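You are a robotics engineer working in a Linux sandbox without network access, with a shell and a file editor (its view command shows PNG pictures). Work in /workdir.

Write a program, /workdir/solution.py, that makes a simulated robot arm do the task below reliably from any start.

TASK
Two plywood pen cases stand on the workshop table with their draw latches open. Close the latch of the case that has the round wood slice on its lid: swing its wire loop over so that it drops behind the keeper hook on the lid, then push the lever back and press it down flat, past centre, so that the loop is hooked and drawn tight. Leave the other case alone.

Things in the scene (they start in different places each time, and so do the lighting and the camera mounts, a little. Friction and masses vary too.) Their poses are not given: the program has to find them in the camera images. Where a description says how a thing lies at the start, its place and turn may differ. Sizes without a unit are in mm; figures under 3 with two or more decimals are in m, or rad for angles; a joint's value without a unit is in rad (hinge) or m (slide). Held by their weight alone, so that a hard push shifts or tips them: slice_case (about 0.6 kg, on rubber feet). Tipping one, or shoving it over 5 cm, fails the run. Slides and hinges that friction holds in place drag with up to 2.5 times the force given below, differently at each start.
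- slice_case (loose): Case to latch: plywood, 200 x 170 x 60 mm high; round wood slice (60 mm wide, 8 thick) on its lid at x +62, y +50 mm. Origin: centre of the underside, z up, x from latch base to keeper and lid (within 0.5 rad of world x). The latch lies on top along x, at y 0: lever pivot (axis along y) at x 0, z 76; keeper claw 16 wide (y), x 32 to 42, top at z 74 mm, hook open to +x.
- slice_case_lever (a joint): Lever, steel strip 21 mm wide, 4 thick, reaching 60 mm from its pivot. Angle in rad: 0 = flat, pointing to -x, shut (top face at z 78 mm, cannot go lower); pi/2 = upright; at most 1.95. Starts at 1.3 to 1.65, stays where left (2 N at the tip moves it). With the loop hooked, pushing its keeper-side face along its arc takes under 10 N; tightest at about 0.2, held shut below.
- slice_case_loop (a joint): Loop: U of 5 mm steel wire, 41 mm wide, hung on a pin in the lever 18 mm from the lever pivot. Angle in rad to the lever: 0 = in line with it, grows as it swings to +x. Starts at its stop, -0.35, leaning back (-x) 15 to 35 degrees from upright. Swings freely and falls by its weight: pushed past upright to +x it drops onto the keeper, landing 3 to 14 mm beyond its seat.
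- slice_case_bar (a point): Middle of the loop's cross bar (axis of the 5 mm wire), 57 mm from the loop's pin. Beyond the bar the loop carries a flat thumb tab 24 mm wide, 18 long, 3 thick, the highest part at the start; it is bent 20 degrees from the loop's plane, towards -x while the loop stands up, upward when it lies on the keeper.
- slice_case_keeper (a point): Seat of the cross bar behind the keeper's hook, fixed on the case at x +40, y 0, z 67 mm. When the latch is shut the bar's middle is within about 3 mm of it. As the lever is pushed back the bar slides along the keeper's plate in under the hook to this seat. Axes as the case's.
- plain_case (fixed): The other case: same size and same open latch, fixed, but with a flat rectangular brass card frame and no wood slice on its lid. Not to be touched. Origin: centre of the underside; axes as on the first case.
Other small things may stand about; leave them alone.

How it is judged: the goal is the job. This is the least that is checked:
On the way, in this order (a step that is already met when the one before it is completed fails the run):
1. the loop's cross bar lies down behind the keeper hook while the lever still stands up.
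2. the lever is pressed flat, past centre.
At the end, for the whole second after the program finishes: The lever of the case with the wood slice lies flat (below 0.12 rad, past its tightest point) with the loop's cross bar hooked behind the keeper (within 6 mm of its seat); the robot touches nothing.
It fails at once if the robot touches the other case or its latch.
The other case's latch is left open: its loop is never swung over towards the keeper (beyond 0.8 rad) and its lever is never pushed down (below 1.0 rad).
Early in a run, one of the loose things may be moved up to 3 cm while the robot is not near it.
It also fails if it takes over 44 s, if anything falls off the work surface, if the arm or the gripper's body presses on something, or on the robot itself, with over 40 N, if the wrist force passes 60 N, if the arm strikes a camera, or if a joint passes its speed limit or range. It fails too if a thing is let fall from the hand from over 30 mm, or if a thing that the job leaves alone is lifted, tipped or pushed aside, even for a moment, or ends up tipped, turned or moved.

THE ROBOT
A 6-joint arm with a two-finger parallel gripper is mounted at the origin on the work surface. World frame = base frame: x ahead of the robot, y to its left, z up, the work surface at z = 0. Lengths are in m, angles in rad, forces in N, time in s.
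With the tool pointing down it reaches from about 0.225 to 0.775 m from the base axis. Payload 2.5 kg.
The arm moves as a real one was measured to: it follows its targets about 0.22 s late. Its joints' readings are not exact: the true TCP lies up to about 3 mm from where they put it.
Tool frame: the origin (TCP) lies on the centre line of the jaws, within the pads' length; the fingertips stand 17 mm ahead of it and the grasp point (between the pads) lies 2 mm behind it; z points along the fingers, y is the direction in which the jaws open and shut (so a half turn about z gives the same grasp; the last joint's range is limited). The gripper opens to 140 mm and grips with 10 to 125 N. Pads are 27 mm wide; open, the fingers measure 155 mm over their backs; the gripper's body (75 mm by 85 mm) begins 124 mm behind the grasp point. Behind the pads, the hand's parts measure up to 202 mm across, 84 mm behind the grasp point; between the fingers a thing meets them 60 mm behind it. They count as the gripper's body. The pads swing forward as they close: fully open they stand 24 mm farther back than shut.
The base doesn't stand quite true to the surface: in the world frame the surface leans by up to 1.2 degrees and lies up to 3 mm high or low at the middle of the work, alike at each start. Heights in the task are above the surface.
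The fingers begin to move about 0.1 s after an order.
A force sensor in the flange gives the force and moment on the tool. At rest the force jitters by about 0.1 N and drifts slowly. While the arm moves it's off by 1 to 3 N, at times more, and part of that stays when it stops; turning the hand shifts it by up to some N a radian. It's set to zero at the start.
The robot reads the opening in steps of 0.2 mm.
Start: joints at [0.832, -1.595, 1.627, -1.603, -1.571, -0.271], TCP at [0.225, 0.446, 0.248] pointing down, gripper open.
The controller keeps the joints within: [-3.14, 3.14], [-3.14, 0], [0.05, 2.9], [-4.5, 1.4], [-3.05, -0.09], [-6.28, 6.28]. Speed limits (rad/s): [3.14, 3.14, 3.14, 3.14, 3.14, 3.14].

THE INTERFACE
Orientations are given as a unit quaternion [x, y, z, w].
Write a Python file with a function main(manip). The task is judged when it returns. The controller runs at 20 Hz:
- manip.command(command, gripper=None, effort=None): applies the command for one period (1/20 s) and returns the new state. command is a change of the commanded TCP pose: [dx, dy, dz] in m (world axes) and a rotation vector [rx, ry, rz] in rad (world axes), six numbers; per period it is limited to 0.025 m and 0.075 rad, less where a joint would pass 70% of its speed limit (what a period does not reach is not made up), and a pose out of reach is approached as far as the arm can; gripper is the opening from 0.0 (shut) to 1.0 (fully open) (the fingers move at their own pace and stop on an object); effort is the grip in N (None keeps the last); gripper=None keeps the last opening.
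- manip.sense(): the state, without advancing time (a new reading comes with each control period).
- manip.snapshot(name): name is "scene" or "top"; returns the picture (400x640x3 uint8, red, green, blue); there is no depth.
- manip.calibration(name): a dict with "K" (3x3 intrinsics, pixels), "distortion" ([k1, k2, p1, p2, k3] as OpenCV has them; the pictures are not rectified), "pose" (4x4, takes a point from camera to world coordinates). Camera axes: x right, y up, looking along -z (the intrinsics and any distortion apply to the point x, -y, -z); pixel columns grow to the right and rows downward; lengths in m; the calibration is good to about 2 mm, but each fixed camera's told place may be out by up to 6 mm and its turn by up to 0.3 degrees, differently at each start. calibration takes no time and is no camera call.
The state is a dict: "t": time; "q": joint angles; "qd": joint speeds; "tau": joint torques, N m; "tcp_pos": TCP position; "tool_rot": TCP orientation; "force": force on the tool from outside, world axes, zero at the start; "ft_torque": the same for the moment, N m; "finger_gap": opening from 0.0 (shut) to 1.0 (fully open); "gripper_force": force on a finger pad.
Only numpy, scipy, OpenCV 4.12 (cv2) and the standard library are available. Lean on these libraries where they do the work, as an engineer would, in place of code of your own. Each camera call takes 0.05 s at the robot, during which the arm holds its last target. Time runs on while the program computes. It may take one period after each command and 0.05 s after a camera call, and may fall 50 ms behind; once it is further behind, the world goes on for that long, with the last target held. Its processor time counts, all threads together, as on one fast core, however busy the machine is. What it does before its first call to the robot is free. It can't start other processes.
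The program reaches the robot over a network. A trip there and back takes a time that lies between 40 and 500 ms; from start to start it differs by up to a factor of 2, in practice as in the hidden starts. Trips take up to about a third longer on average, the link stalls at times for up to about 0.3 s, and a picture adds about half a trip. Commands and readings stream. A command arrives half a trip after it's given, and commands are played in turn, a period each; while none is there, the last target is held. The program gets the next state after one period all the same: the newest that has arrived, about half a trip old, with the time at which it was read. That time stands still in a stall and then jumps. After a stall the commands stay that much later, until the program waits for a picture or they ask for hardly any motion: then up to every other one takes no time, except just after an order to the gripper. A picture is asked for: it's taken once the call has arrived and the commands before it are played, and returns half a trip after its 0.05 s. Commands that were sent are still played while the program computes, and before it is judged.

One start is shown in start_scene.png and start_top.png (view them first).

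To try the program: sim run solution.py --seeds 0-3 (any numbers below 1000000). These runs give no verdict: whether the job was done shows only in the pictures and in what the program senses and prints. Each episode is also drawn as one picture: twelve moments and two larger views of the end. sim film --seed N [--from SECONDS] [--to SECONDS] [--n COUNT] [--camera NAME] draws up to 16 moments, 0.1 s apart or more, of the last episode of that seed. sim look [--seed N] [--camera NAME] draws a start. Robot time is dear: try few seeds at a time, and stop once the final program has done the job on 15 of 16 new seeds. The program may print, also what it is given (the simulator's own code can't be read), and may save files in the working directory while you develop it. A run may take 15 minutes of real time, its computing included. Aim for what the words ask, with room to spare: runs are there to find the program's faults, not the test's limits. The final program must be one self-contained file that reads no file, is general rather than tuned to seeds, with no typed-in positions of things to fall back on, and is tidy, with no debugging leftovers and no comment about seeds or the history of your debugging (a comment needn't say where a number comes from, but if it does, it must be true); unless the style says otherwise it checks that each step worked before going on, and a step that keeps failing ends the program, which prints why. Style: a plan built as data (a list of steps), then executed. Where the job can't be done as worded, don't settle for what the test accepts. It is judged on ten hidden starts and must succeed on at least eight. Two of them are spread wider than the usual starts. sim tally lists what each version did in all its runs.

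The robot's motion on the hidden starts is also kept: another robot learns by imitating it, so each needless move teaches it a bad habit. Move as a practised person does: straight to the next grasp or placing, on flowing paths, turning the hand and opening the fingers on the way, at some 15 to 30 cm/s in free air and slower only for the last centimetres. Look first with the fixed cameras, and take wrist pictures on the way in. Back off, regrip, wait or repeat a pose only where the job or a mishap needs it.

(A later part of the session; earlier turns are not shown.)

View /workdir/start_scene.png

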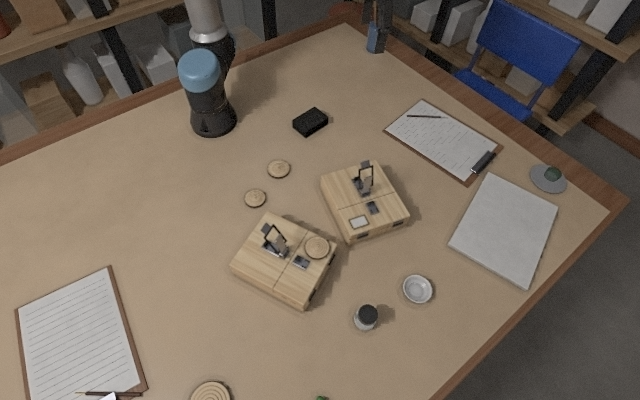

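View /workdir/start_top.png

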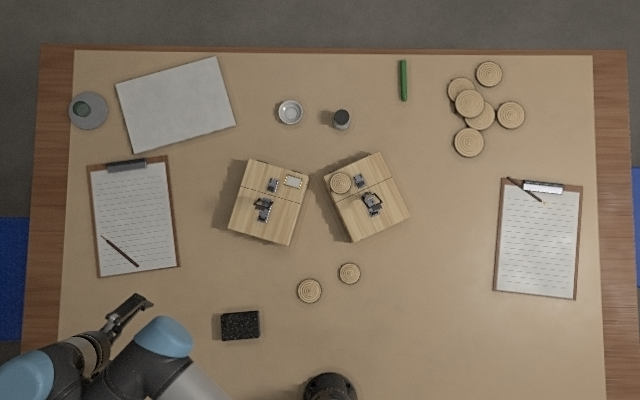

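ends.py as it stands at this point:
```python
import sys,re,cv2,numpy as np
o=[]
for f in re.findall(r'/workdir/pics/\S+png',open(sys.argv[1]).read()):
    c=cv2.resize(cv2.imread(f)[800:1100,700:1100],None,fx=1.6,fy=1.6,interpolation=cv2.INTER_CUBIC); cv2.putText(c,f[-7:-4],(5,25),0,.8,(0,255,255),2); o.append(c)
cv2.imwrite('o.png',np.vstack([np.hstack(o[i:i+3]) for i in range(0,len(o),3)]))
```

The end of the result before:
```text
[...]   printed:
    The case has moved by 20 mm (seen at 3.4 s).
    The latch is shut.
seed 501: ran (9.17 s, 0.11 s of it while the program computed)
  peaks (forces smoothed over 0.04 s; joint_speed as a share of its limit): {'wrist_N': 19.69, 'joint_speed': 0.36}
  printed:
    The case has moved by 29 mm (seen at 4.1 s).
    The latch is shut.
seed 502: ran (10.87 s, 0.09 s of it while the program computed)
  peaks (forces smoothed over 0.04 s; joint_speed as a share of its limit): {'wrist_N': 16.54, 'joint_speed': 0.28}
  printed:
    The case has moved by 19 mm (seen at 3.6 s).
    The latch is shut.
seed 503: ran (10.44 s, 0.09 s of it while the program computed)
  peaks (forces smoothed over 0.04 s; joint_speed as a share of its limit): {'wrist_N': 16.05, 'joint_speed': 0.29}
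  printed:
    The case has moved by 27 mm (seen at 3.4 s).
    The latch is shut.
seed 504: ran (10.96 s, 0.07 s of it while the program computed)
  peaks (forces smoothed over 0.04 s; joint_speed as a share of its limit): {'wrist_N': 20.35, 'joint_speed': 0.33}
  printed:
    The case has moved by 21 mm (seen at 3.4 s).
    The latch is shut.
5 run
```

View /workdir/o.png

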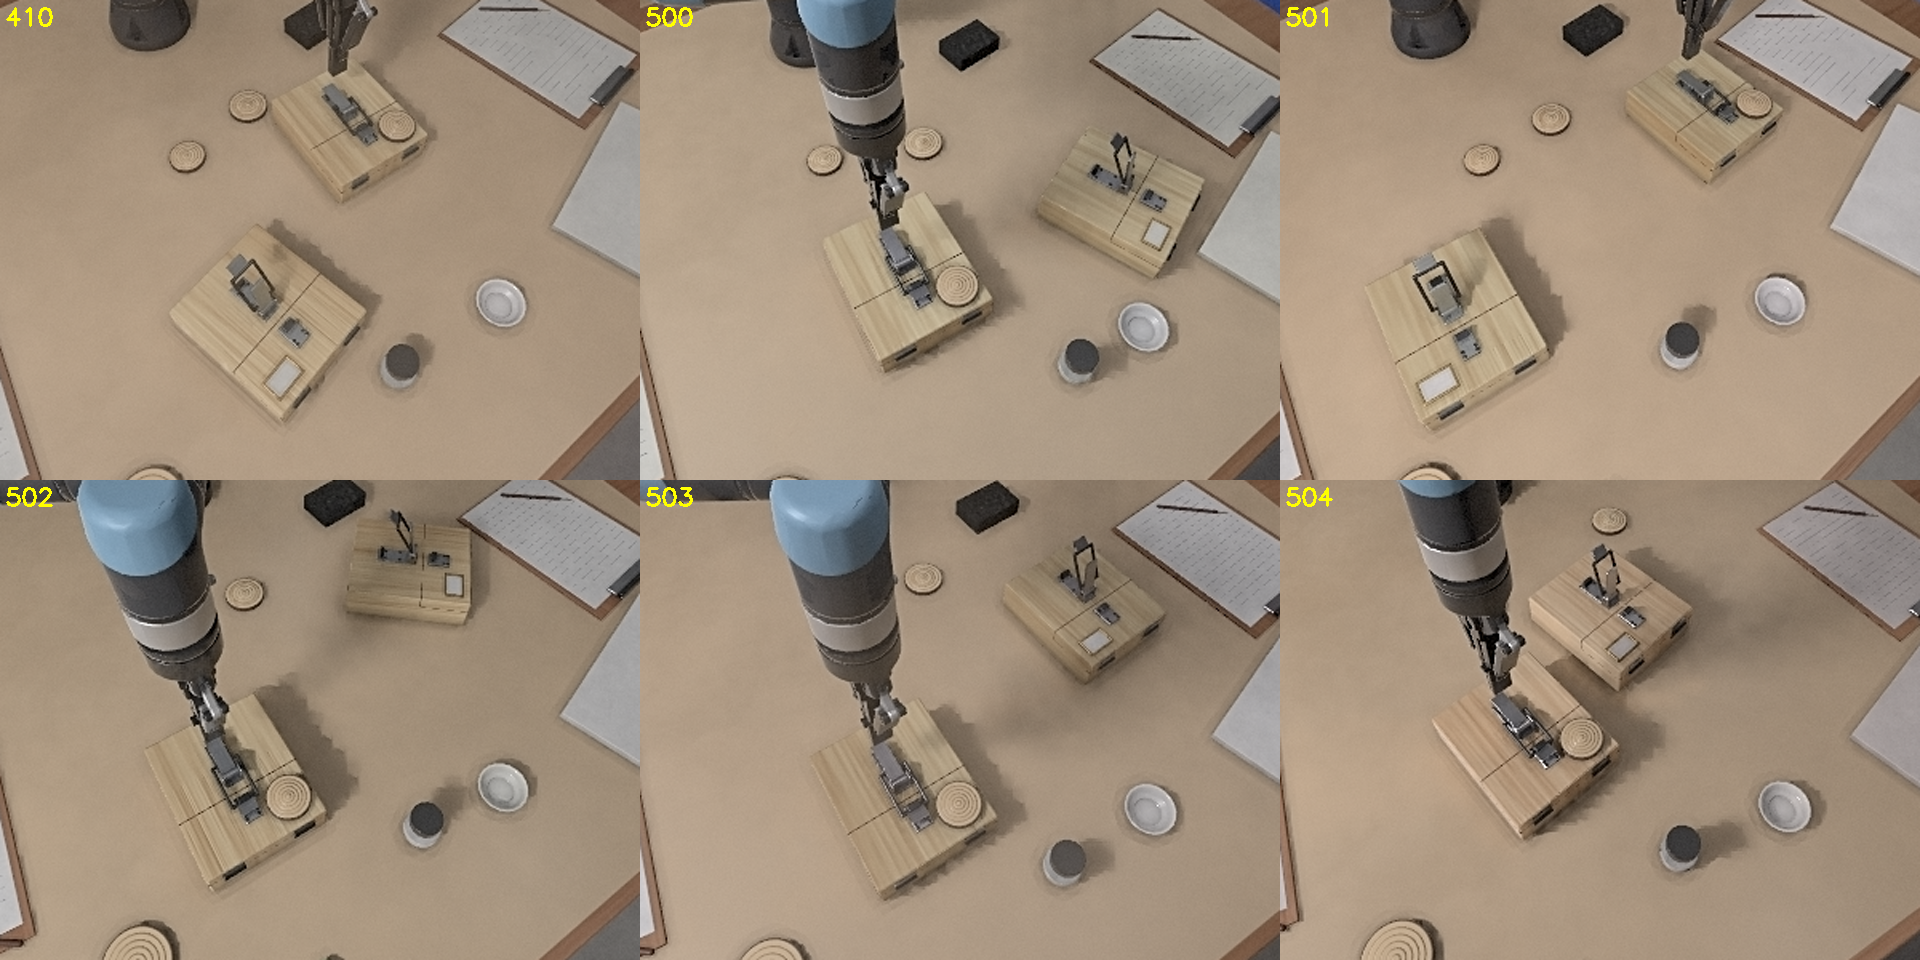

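```bash
cd /workdir; sim run solution.py --seeds 505-510 | tee f1.txt | grep -v drawn; python3 ends.py f1.txt
```

View /workdir/o.png

```text
seed 505: ran (10.71 s, 0.09 s of it while the program computed)
  peaks (forces smoothed over 0.04 s; joint_speed as a share of its limit): {'wrist_N': 16.43, 'joint_speed': 0.35}
  printed:
    The case has moved by 22 mm (seen at 3.4 s).
    The latch is shut.
seed 506: ran (9.38 s, 0.1 s of it while the program computed)
  peaks (forces smoothed over 0.04 s; joint_speed as a share of its limit): {'wrist_N': 15.93, 'joint_speed': 0.23}
  printed:
    The case has moved by 30 mm (seen at 2.2 s).
    The latch is shut.
seed 507: ran (9.67 s, 0.07 s of it while the program computed)
  peaks (forces smoothed over 0.04 s; joint_speed as a share of its limit): {'wrist_N': 16.68, 'joint_speed': 0.28}
  printed:
    The case has moved by 14 mm (seen at 4.0 s).
    The latch is shut.
seed 508: ran (11.02 s, 0.06 s of it while the program computed)
  peaks (forces smoothed over 0.04 s; joint_speed as a share of its limit): {'wrist_N': 22.01, 'joint_speed': 0.28}
  printed:
    The case has moved by 29 mm (seen at 3.3 s).
    The latch is shut.
seed 509: ran (10.75 s, 0.08 s of it while the program computed)
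  peaks (forces smoothed over 0.04 s; joint_speed as a share of its limit): {'wrist_N': 15.18, 'joint_speed': 0.29}
  printed:
    The case has moved by 27 mm (seen at 5.1 s).
    The latch is shut.
seed 510: ran (9.28 s, 0.09 s of it while the program computed)
  peaks (forces smoothed over 0.04 s; joint_speed as a share of its limit): {'wrist_N': 18.04, 'joint_speed': 0.28}
  printed:
    The case has moved by 19 mm (seen at 3.8 s).
    The latch is shut.
6 run
```

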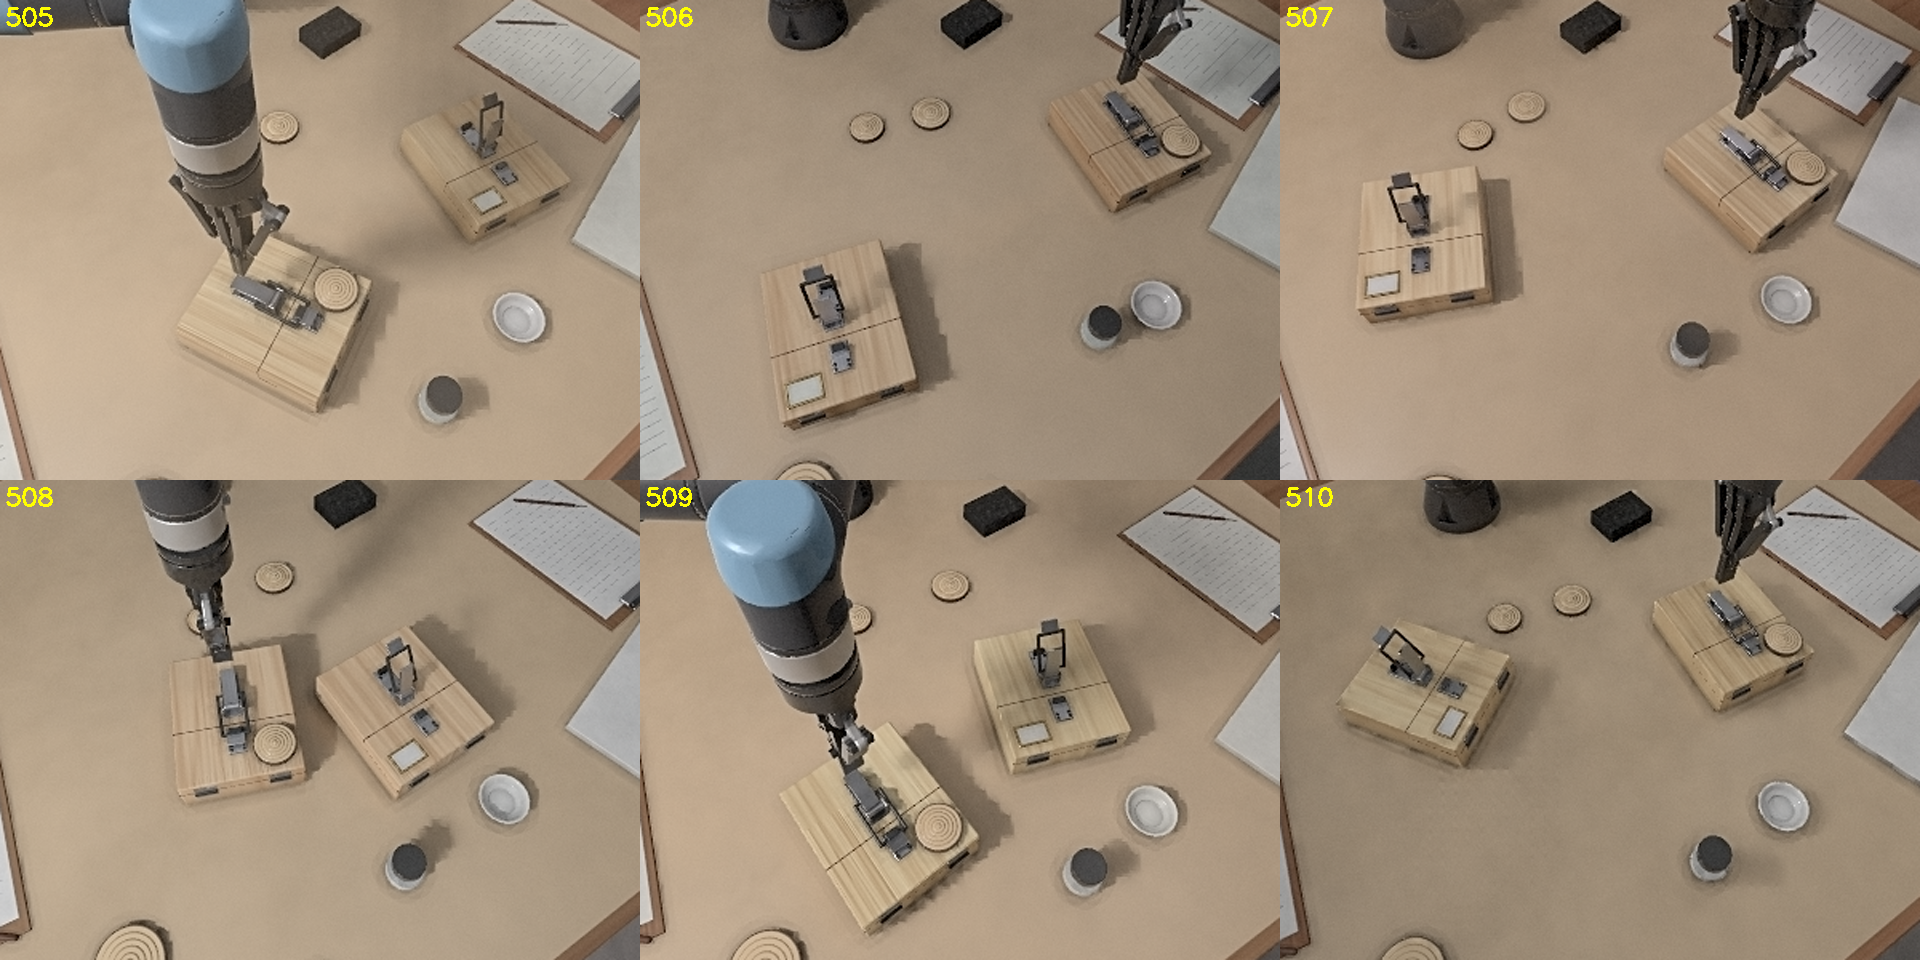

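```bash
cd /workdir; sim run solution.py --seeds 511-515 | tee f1.txt | grep -v drawn; sed -i "s/^cv2.imwrite/o+=[0*o[0]]*(-len(o)%3)\ncv2.imwrite/" ends.py; python3 ends.py f1.txt; sim tally | tail -30; grep -niE 'dbg|seed|open\(|pickle' solution.py; sed -n '60,310p' solution.py
```

View /workdir/o.png

```text
seed 511: ran (9.39 s, 0.08 s of it while the program computed)
  peaks (forces smoothed over 0.04 s; joint_speed as a share of its limit): {'wrist_N': 22.11, 'joint_speed': 0.38}
  printed:
    The case has moved by 25 mm (seen at 4.5 s).
    The latch is shut.
seed 512: ran (10.47 s, 0.09 s of it while the program computed)
  peaks (forces smoothed over 0.04 s; joint_speed as a share of its limit): {'wrist_N': 17.91, 'joint_speed': 0.22}
  printed:
    The case has moved by 23 mm (seen at 4.3 s).
    The latch is shut.
seed 513: ran (10.78 s, 0.08 s of it while the program computed)
  peaks (forces smoothed over 0.04 s; joint_speed as a share of its limit): {'wrist_N': 21.51, 'joint_speed': 0.33}
  printed:
    The case has moved by 28 mm (seen at 3.6 s).
    The latch is shut.
seed 514: ran (9.86 s, 0.08 s of it while the program computed)
  peaks (forces smoothed over 0.04 s; joint_speed as a share of its limit): {'wrist_N': 17.05, 'joint_speed': 0.26}
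  printed:
    The case has moved by 18 mm (seen at 4.2 s).
    The latch is shut.
seed 515: ran (10.06 s, 0.06 s of it while the program computed)
  peaks (forces smoothed over 0.04 s; joint_speed as a share of its limit): {'wrist_N': 19.89, 'joint_speed': 0.38}
  printed:
    The case has moved by 20 mm (seen at 3.3 s).
    The latch is shut.
5 run
version 1, grab.py: 4 runs, on seeds 0-3; peak wrist force 0 N, highest fall 0 mm, largest shift of a thing to be left alone 0 mm
version 2, dev.py: 2 runs, on seeds 0-1; peak wrist force 28 N, highest fall 0 mm, largest shift of a thing to be left alone 0 mm
version 3, dev.py: 4 runs, on seeds 18-19,26,35; peak wrist force 19 N, highest fall 0 mm, largest shift of a thing to be left alone 0 mm
version 4, dev.py: 4 runs, on seeds 100-103; peak wrist force 26 N, highest fall 0 mm, largest shift of a thing to be left alone 0 mm
version 5, dev_inj.py: 1 runs, on seeds 102; peak wrist force 20 N, highest fall 0 mm, largest shift of a thing to be left alone 0 mm
version 6, solution.py: 4 runs, on seeds 200-203; peak wrist force 25 N, highest fall 0 mm, largest shift of a thing to be left alone 0 mm
version 7, solution.py: 6 runs, on seeds 300-305; peak wrist force 23 N, highest fall 0 mm, largest shift of a thing to be left alone 0 mm
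version 8, dev.py: 2 runs, on seeds 101,304; peak wrist force 21 N, highest fall 0 mm, largest shift of a thing to be left alone 0 mm
version 9, solution.py: 12 runs, on seeds 400-411; peak wrist force 26 N, highest fall 0 mm, largest shift of a thing to be left alone 0 mm
version 10, dev.py: 2 runs, on seeds 409-410; peak wrist force 26 N, highest fall 0 mm, largest shift of a thing to be left alone 0 mm
version 11, dev.py: 2 runs, on seeds 409-410; peak wrist force 22 N, highest fall 0 mm, largest shift of a thing to be left alone 0 mm
version 12, solution.py as it stands: 17 runs, on seeds 410,500-515; peak wrist force 22 N, highest fall 0 mm, largest shift of a thing to be left alone 0 mm

TRIES = 3


class StepFailed(Exception):
    """A step did not have its intended effect; it may be tried again."""


class JobFailed(Exception):
    """Trying again would not help."""


# ---------------------------------------------------------------- geometry

def to_world(pose, points):
    """World positions of points on the case; poses (..., 3) broadcast against points (..., 3)."""
    x0, y0, yaw = np.moveaxis(np.asarray(pose, float), -1, 0)
    px, py, pz = np.moveaxis(np.asarray(points, float) * MM, -1, 0)
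    x = x0 + px * np.cos(yaw) - py * np.sin(yaw)
    y = y0 + px * np.sin(yaw) + py * np.cos(yaw)
    return np.stack([x, y, pz + SURFACE[0] + SURFACE[1] * x + SURFACE[2] * y], -1)


def to_case(pose, point):
    """Where a point of the world is on the case."""
    return Rotation.from_euler("z", -pose[2]).apply(point - to_world(pose, (0, 0, 0))) / MM


def along(angle):
    """Unit vector along a latch part that stands at this angle."""
    return np.stack([-np.cos(angle), np.zeros_like(angle), np.sin(angle)], -1)


class Latch(NamedTuple):
    """Angles of the lever and of the loop, both to the case; numbers or arrays of one shape."""
    lever: float
    loop: float

    @property
    def lever_tip(self):
        return PIVOT + LEVER_LENGTH * along(self.lever)

    @property
    def pin(self):
        return PIVOT + PIN_RADIUS * along(self.lever)

    @property
    def bar(self):
        return self.pin + LOOP_LENGTH * along(self.loop)

    @property
    def tab_tip(self):
        return self.bar + TAB_LENGTH * along(self.loop + TAB_BEND)

    @property
    def loop_lies(self):
        return self.loop > lying_angle(self.lever) - 0.1


def lying_angle(lever):
    """Angle of the loop when its bar rests on the keeper's plate."""
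    return np.pi + np.arcsin((PIVOT[2] + PIN_RADIUS * np.sin(lever) - SEAT[2]) / LOOP_LENGTH)


def grid(xs, ys, zs):
    return np.stack(np.meshgrid(xs, ys, zs, indexing="ij"), -1).reshape(-1, 3).astype(float)


def slice_ring(radius, z):
    turn = np.linspace(0, 2 * np.pi, 40, endpoint=False)
    return np.c_[SLICE[0] + radius * np.cos(turn), SLICE[1] + radius * np.sin(turn), np.full(40, z)]


# ---------------------------------------------------------------- seeing

# What the slice case looks like, as (feature, weight, points); a negative weight means "not here".
SEAM_YS = np.r_[-80:-24:5, 25:81:5]
CASE_MARKS = [
    ("line", 1.0, slice_ring(29, 67)),  # bark of the slice
    ("line", -0.5, slice_ring(23, 68)),
    ("line", -0.5, slice_ring(36, 62)),
    ("line", 1.5, grid(SEAM_X, SEAM_YS, 60)),  # seam of the lid
    ("line", -1.5, grid([SEAM_X - 6, SEAM_X + 6], SEAM_YS, 60)),
    ("grey", 0.5, grid(range(34, 61, 6), [-9, -3, 3, 9], 64)),  # keeper plate
    ("grey", -0.5, grid(range(34, 61, 6), [-21, -18, 18, 21], 62)),
    ("grey", 0.3, grid(range(-44, 1, 8), [-9, -3, 3, 9], 64)),  # base plate
    ("grey", -0.5, grid([62, 68, 74], [-60, -50, -40, 40, 50, 60], 62)),  # no card on the lid
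]


class View:
    """One picture, reduced to maps of thin dark lines and of grey (not wooden) things."""

    def __init__(self, image, calibration):
        self.calibration = calibration
        red, green, blue = cv2.split(image.astype(np.float32))
        warmth = (red - blue) / (red + blue + 40)
        light = np.log((red + green + blue) / 3 + 10)
        lines = cv2.morphologyEx(light, cv2.MORPH_BLACKHAT, np.ones((5, 5), np.uint8))
        lines = cv2.GaussianBlur(np.tanh(2 * lines), (0, 0), 0.6)
        grey = np.clip(1 - warmth / np.median(warmth[120:300:3, 200:440:3]), 0, 1)
        self.maps = {"line": lines, "grey": grey, "steel": lines + grey}

    def project(self, points):
        pose, k = np.asarray(self.calibration["pose"]), np.asarray(self.calibration["K"])
        k1, k2, p1, p2, k3 = self.calibration["distortion"]
        camera = (points - pose[:3, 3]) @ pose[:3, :3]
        x, y = -camera[..., 0] / camera[..., 2], camera[..., 1] / camera[..., 2]
        r2 = x * x + y * y
        gain = 1 + r2 * (k1 + r2 * (k2 + r2 * k3)) + 2 * (p1 * y + p2 * x)
        return k[0, 0] * (x * gain + p2 * r2) + k[0, 2], k[1, 1] * (y * gain + p1 * r2) + k[1, 2]

    def sample(self, feature, points):
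        column, row = self.project(points)
        return ndimage.map_coordinates(self.maps[feature], [row, column], order=1)

    def match(self, pose, marks):
        """How well the picture shows the marks at each of the given case poses."""
        pose = np.asarray(pose)[..., None, :]
        return sum(weight * self.sample(feature, to_world(pose, points)).mean(-1)
                   for feature, weight, points in marks)

    def find_case(self, near=None):
        """Pose of the slice case, sought all over the table or around an earlier pose."""
        if near is None:
            centre, reach, yaws = (0.57, 0.0), (0.33, 0.52), np.arange(-0.9, 0.91, 0.06)
        else:
            centre, reach = to_world(near, SLICE), (0.11, 0.11)
            yaws = near[2] + np.arange(-0.36, 0.37, 0.06)
        xs, ys = (np.arange(c - r, c + r, 2 * MM) for c, r in zip(centre, reach))
        plane = to_world((0, 0, 0), grid(xs / MM, ys / MM, SLICE[2]))
        lines = np.minimum(self.sample("line", plane), 0.3).reshape(len(xs), len(ys))

        # Every dark ring may be the slice: try the whole case about each, at every yaw.
        ring = np.exp(-0.5 * ((2 * np.hypot(*np.mgrid[-20:21, -20:21]) - 29) / 2.5) ** 2)
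        rings = cv2.filter2D(lines, -1, ring - ring.mean())
        peaks = np.flatnonzero(rings == ndimage.maximum_filter(rings, 11))
        peaks = peaks[np.argsort(-rings.flat[peaks])[:30 if near is None else 5]]
        turns = grid(0, 0, yaws)
        poses = ((plane[peaks, None] - to_world(turns, SLICE)) * [1, 1, 0] + turns).reshape(-1, 3)
        rough = poses[np.argmax(self.match(poses, CASE_MARKS))]

        unit = np.array([1.5 * MM, 1.5 * MM, 0.02])
        fit = optimize.minimize(
            lambda step: -self.match(rough + step * unit, CASE_MARKS), np.zeros(3), method="Nelder-Mead",
            options={"initial_simplex": np.eye(4, 3, -1), "xatol": 0.15, "fatol": 0.003})
        if -fit.fun < MIN_MATCH:
            raise StepFailed(f"the case with the wood slice is not to be seen (match {-fit.fun:.2f})")
        return rough + fit.x * unit

    def fit_wire(self, pose, levers, loops, feature="line"):
        """Of the given latch states, the one whose wire shows best in the picture: (score, state)."""
        levers, loops = np.broadcast_arrays(np.atleast_1d(levers), loops)
        latch = Latch(levers[:, None], loops[:, None])
        side = np.array([0, LOOP_HALF_WIDTH, 0])
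        leg = latch.pin + (latch.bar - latch.pin) * np.linspace(0.1, 1, 12)[:, None]
        wire = np.concatenate([leg + side, leg - side, latch.bar + grid(0, range(-15, 16, 6), 0)], 1)
        # The fainter half of the wire counts, so that stray lines on the hand cannot pass for it.
        darkness = np.sort(self.sample(feature, to_world(pose, wire)))
        scores = darkness[:, :wire.shape[1] // 2].mean(-1)
        best = np.argmax(scores)
        return scores[best], Latch(levers[best], loops[best])

    def steel_on_keeper(self, pose):
        """How much wire, dark or gleaming, shows where the loop would lie."""
        return self.fit_wire(pose, LEVER_ANGLES, lying_angle(LEVER_ANGLES), "steel")[0]

    def read_latch(self, pose, bare_keeper, last=None, swinging=False):
        """State of the latch: the loop lies on the keeper, leans on its stop, or is in mid-swing.

        bare_keeper is what steel_on_keeper gave with no loop there.
        """
        if self.steel_on_keeper(pose) > bare_keeper + MIN_LYING_GAIN:
            score, latch = self.fit_wire(pose, LEVER_ANGLES, lying_angle(LEVER_ANGLES))
        else:
            levers = LEVER_ANGLES[LEVER_ANGLES > 0.6]
            score, latch = self.fit_wire(pose, levers, levers + LOOP_STOP)
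            if last is not None and (swinging or score < MIN_STANDING):  # no clear view: keep the lever
                score, latch = self.fit_wire(pose, last.lever, last.lever + LOOP_STOP)
        if swinging:
            start = last.loop if last.loop > PAST_UPRIGHT else last.lever + LOOP_STOP
            loops = np.arange(start + 0.2, lying_angle(last.lever) - 0.35, 0.04)
            if len(loops):
                swing_score, swing = self.fit_wire(pose, last.lever, loops)
                if swing_score > max(MIN_SWINGING, score + 0.06):
                    return swing
        return latch


# ---------------------------------------------------------------- moving

class Arm:
    """Streams smooth fingertip paths, with the fingers shut."""

    def __init__(self, manip):
        self.manip = manip
        self.state = manip.sense()
        self.target = self.tip
        self.attitude = Rotation.from_quat(self.state["tool_rot"])
        self.force_zero = np.zeros(3)

    @property
    def tip(self):
        return self.state["tcp_pos"] + Rotation.from_quat(self.state["tool_rot"]).apply(TIP)

    @property
    def force(self):
        return np.asarray(self.state["force"]) - self.force_zero

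    def tare(self):
        self.force_zero = np.array(self.manip.sense()["force"])

    def send(self, target, turn=(0.0, 0.0, 0.0)):
        attitude = Rotation.from_rotvec(turn) * self.attitude
        shift = (target - attitude.apply(TIP)) - (self.target - self.attitude.apply(TIP))
        self.state = self.manip.command([*shift, *turn], gripper=0.0, effort=GRIP)
        self.target, self.attitude = target, attitude

    def follow(self, points, speeds, attitude, max_force):
        """Flow through the points from rest to rest, turning the hand to the attitude on the way."""
        turn = (attitude * self.attitude.inv()).as_rotvec()
        points = np.vstack([self.target, points])
        knots = np.r_[0, np.cumsum(np.linalg.norm(np.diff(points, axis=0), axis=1) + 1e-6)]
        path = interpolate.PchipInterpolator(knots, points)
        s = np.linspace(0, knots[-1], 200)
        limit = np.asarray(speeds)[np.searchsorted(knots[1:-1], s)]
        limit = np.minimum(limit, TURN_RATE * knots[-1] / (np.linalg.norm(turn) + 1e-6))
        limit[[0, -1]] = 0
        speed = np.sqrt((limit ** 2 + 2 * ACCELERATION * abs(s[:, None] - s)).min(1))
        times = np.r_[0, np.cumsum(2 * np.diff(s) / (speed[1:] + speed[:-1]))]
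        travelled = np.interp(np.linspace(0, times[-1], int(times[-1] / PERIOD) + 2), times, s)
        for target, share in zip(path(travelled[1:]), np.diff(travelled) / knots[-1]):
            self.send(target, turn * share)
            if np.linalg.norm(self.force) > max_force:
                raise StepFailed(f"the fingers met {np.linalg.norm(self.force):.0f} N on the way")

    def press_down(self, floor):
        """Creep down until something firm is felt; False if the height floor is reached first."""
        for _ in range(int(5.0 / PERIOD)):
            if self.force[2] > FLAT_FORCE and self.tip[2] - self.target[2] < 1.5 * PRESS_LEAD:
                return True
            if self.tip[2] < floor or np.linalg.norm(self.force) > BUMP_FORCE:
                break
            step = np.clip(PRESS_LEAD - (self.tip[2] - self.target[2]), 0, PRESS_SPEED * PERIOD)
            self.send(self.target - [0, 0, step])
        return False


# ---------------------------------------------------------------- the job

class Job:
```

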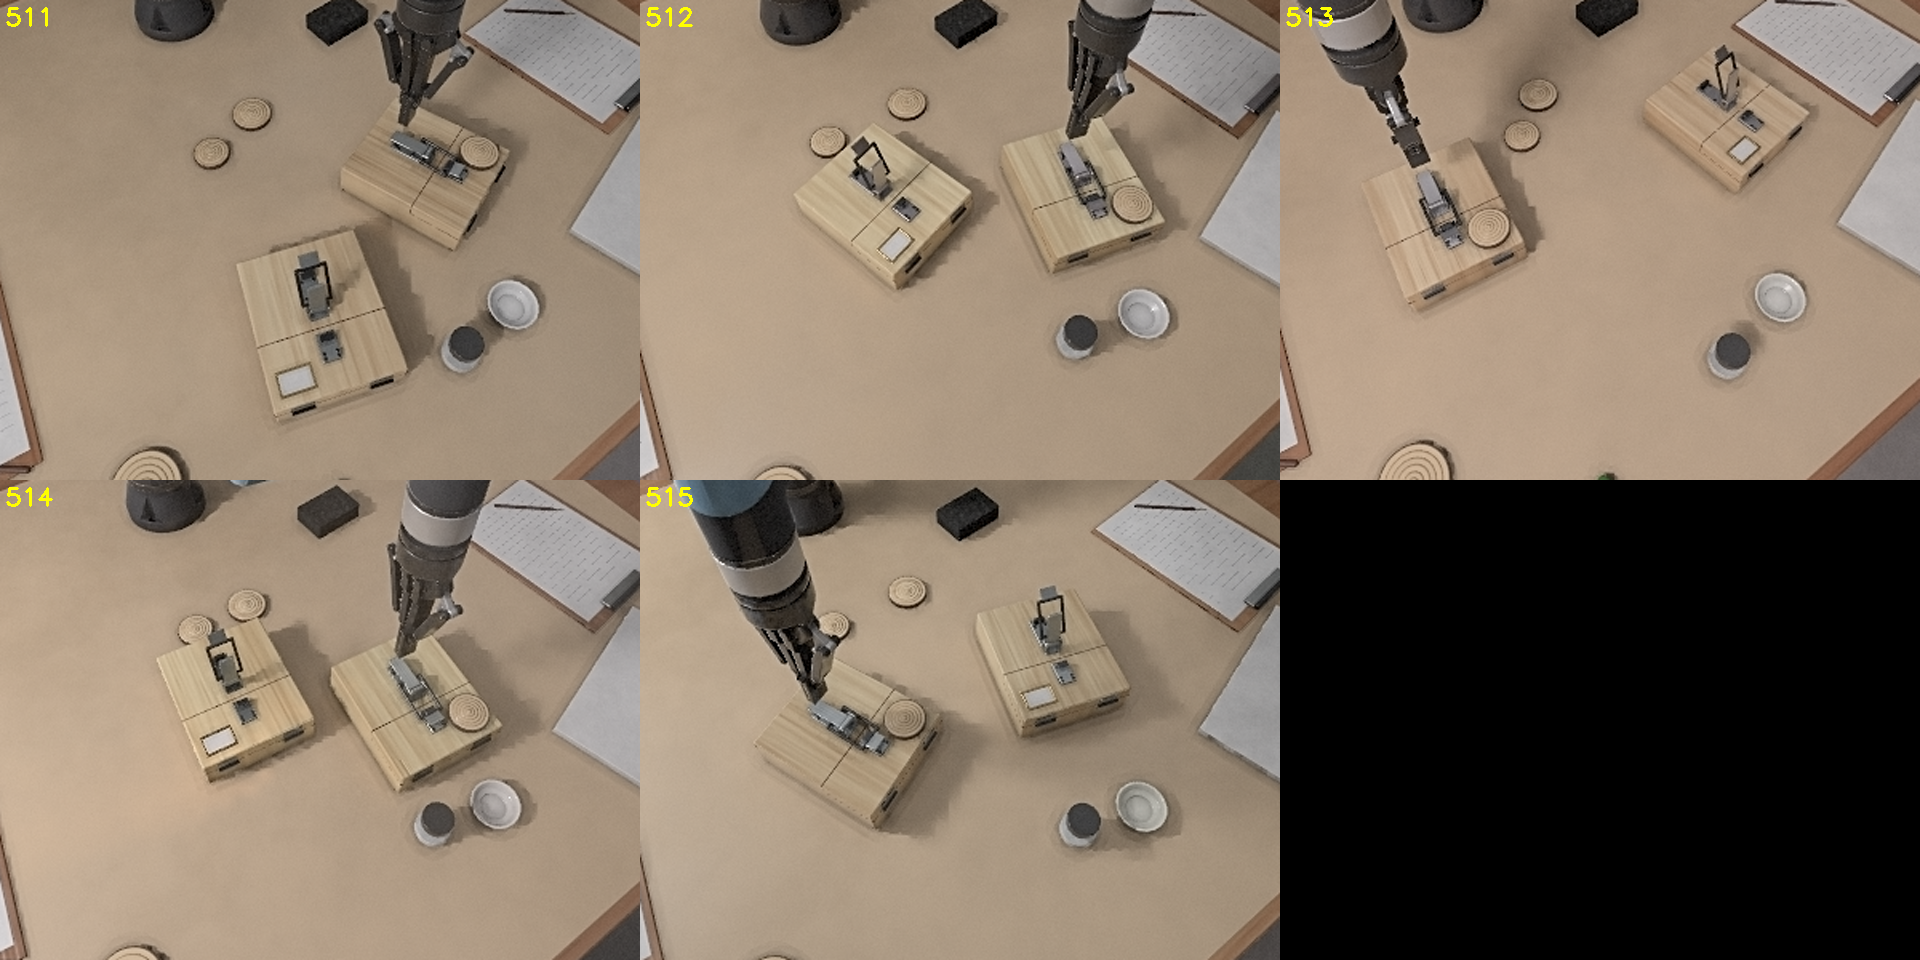

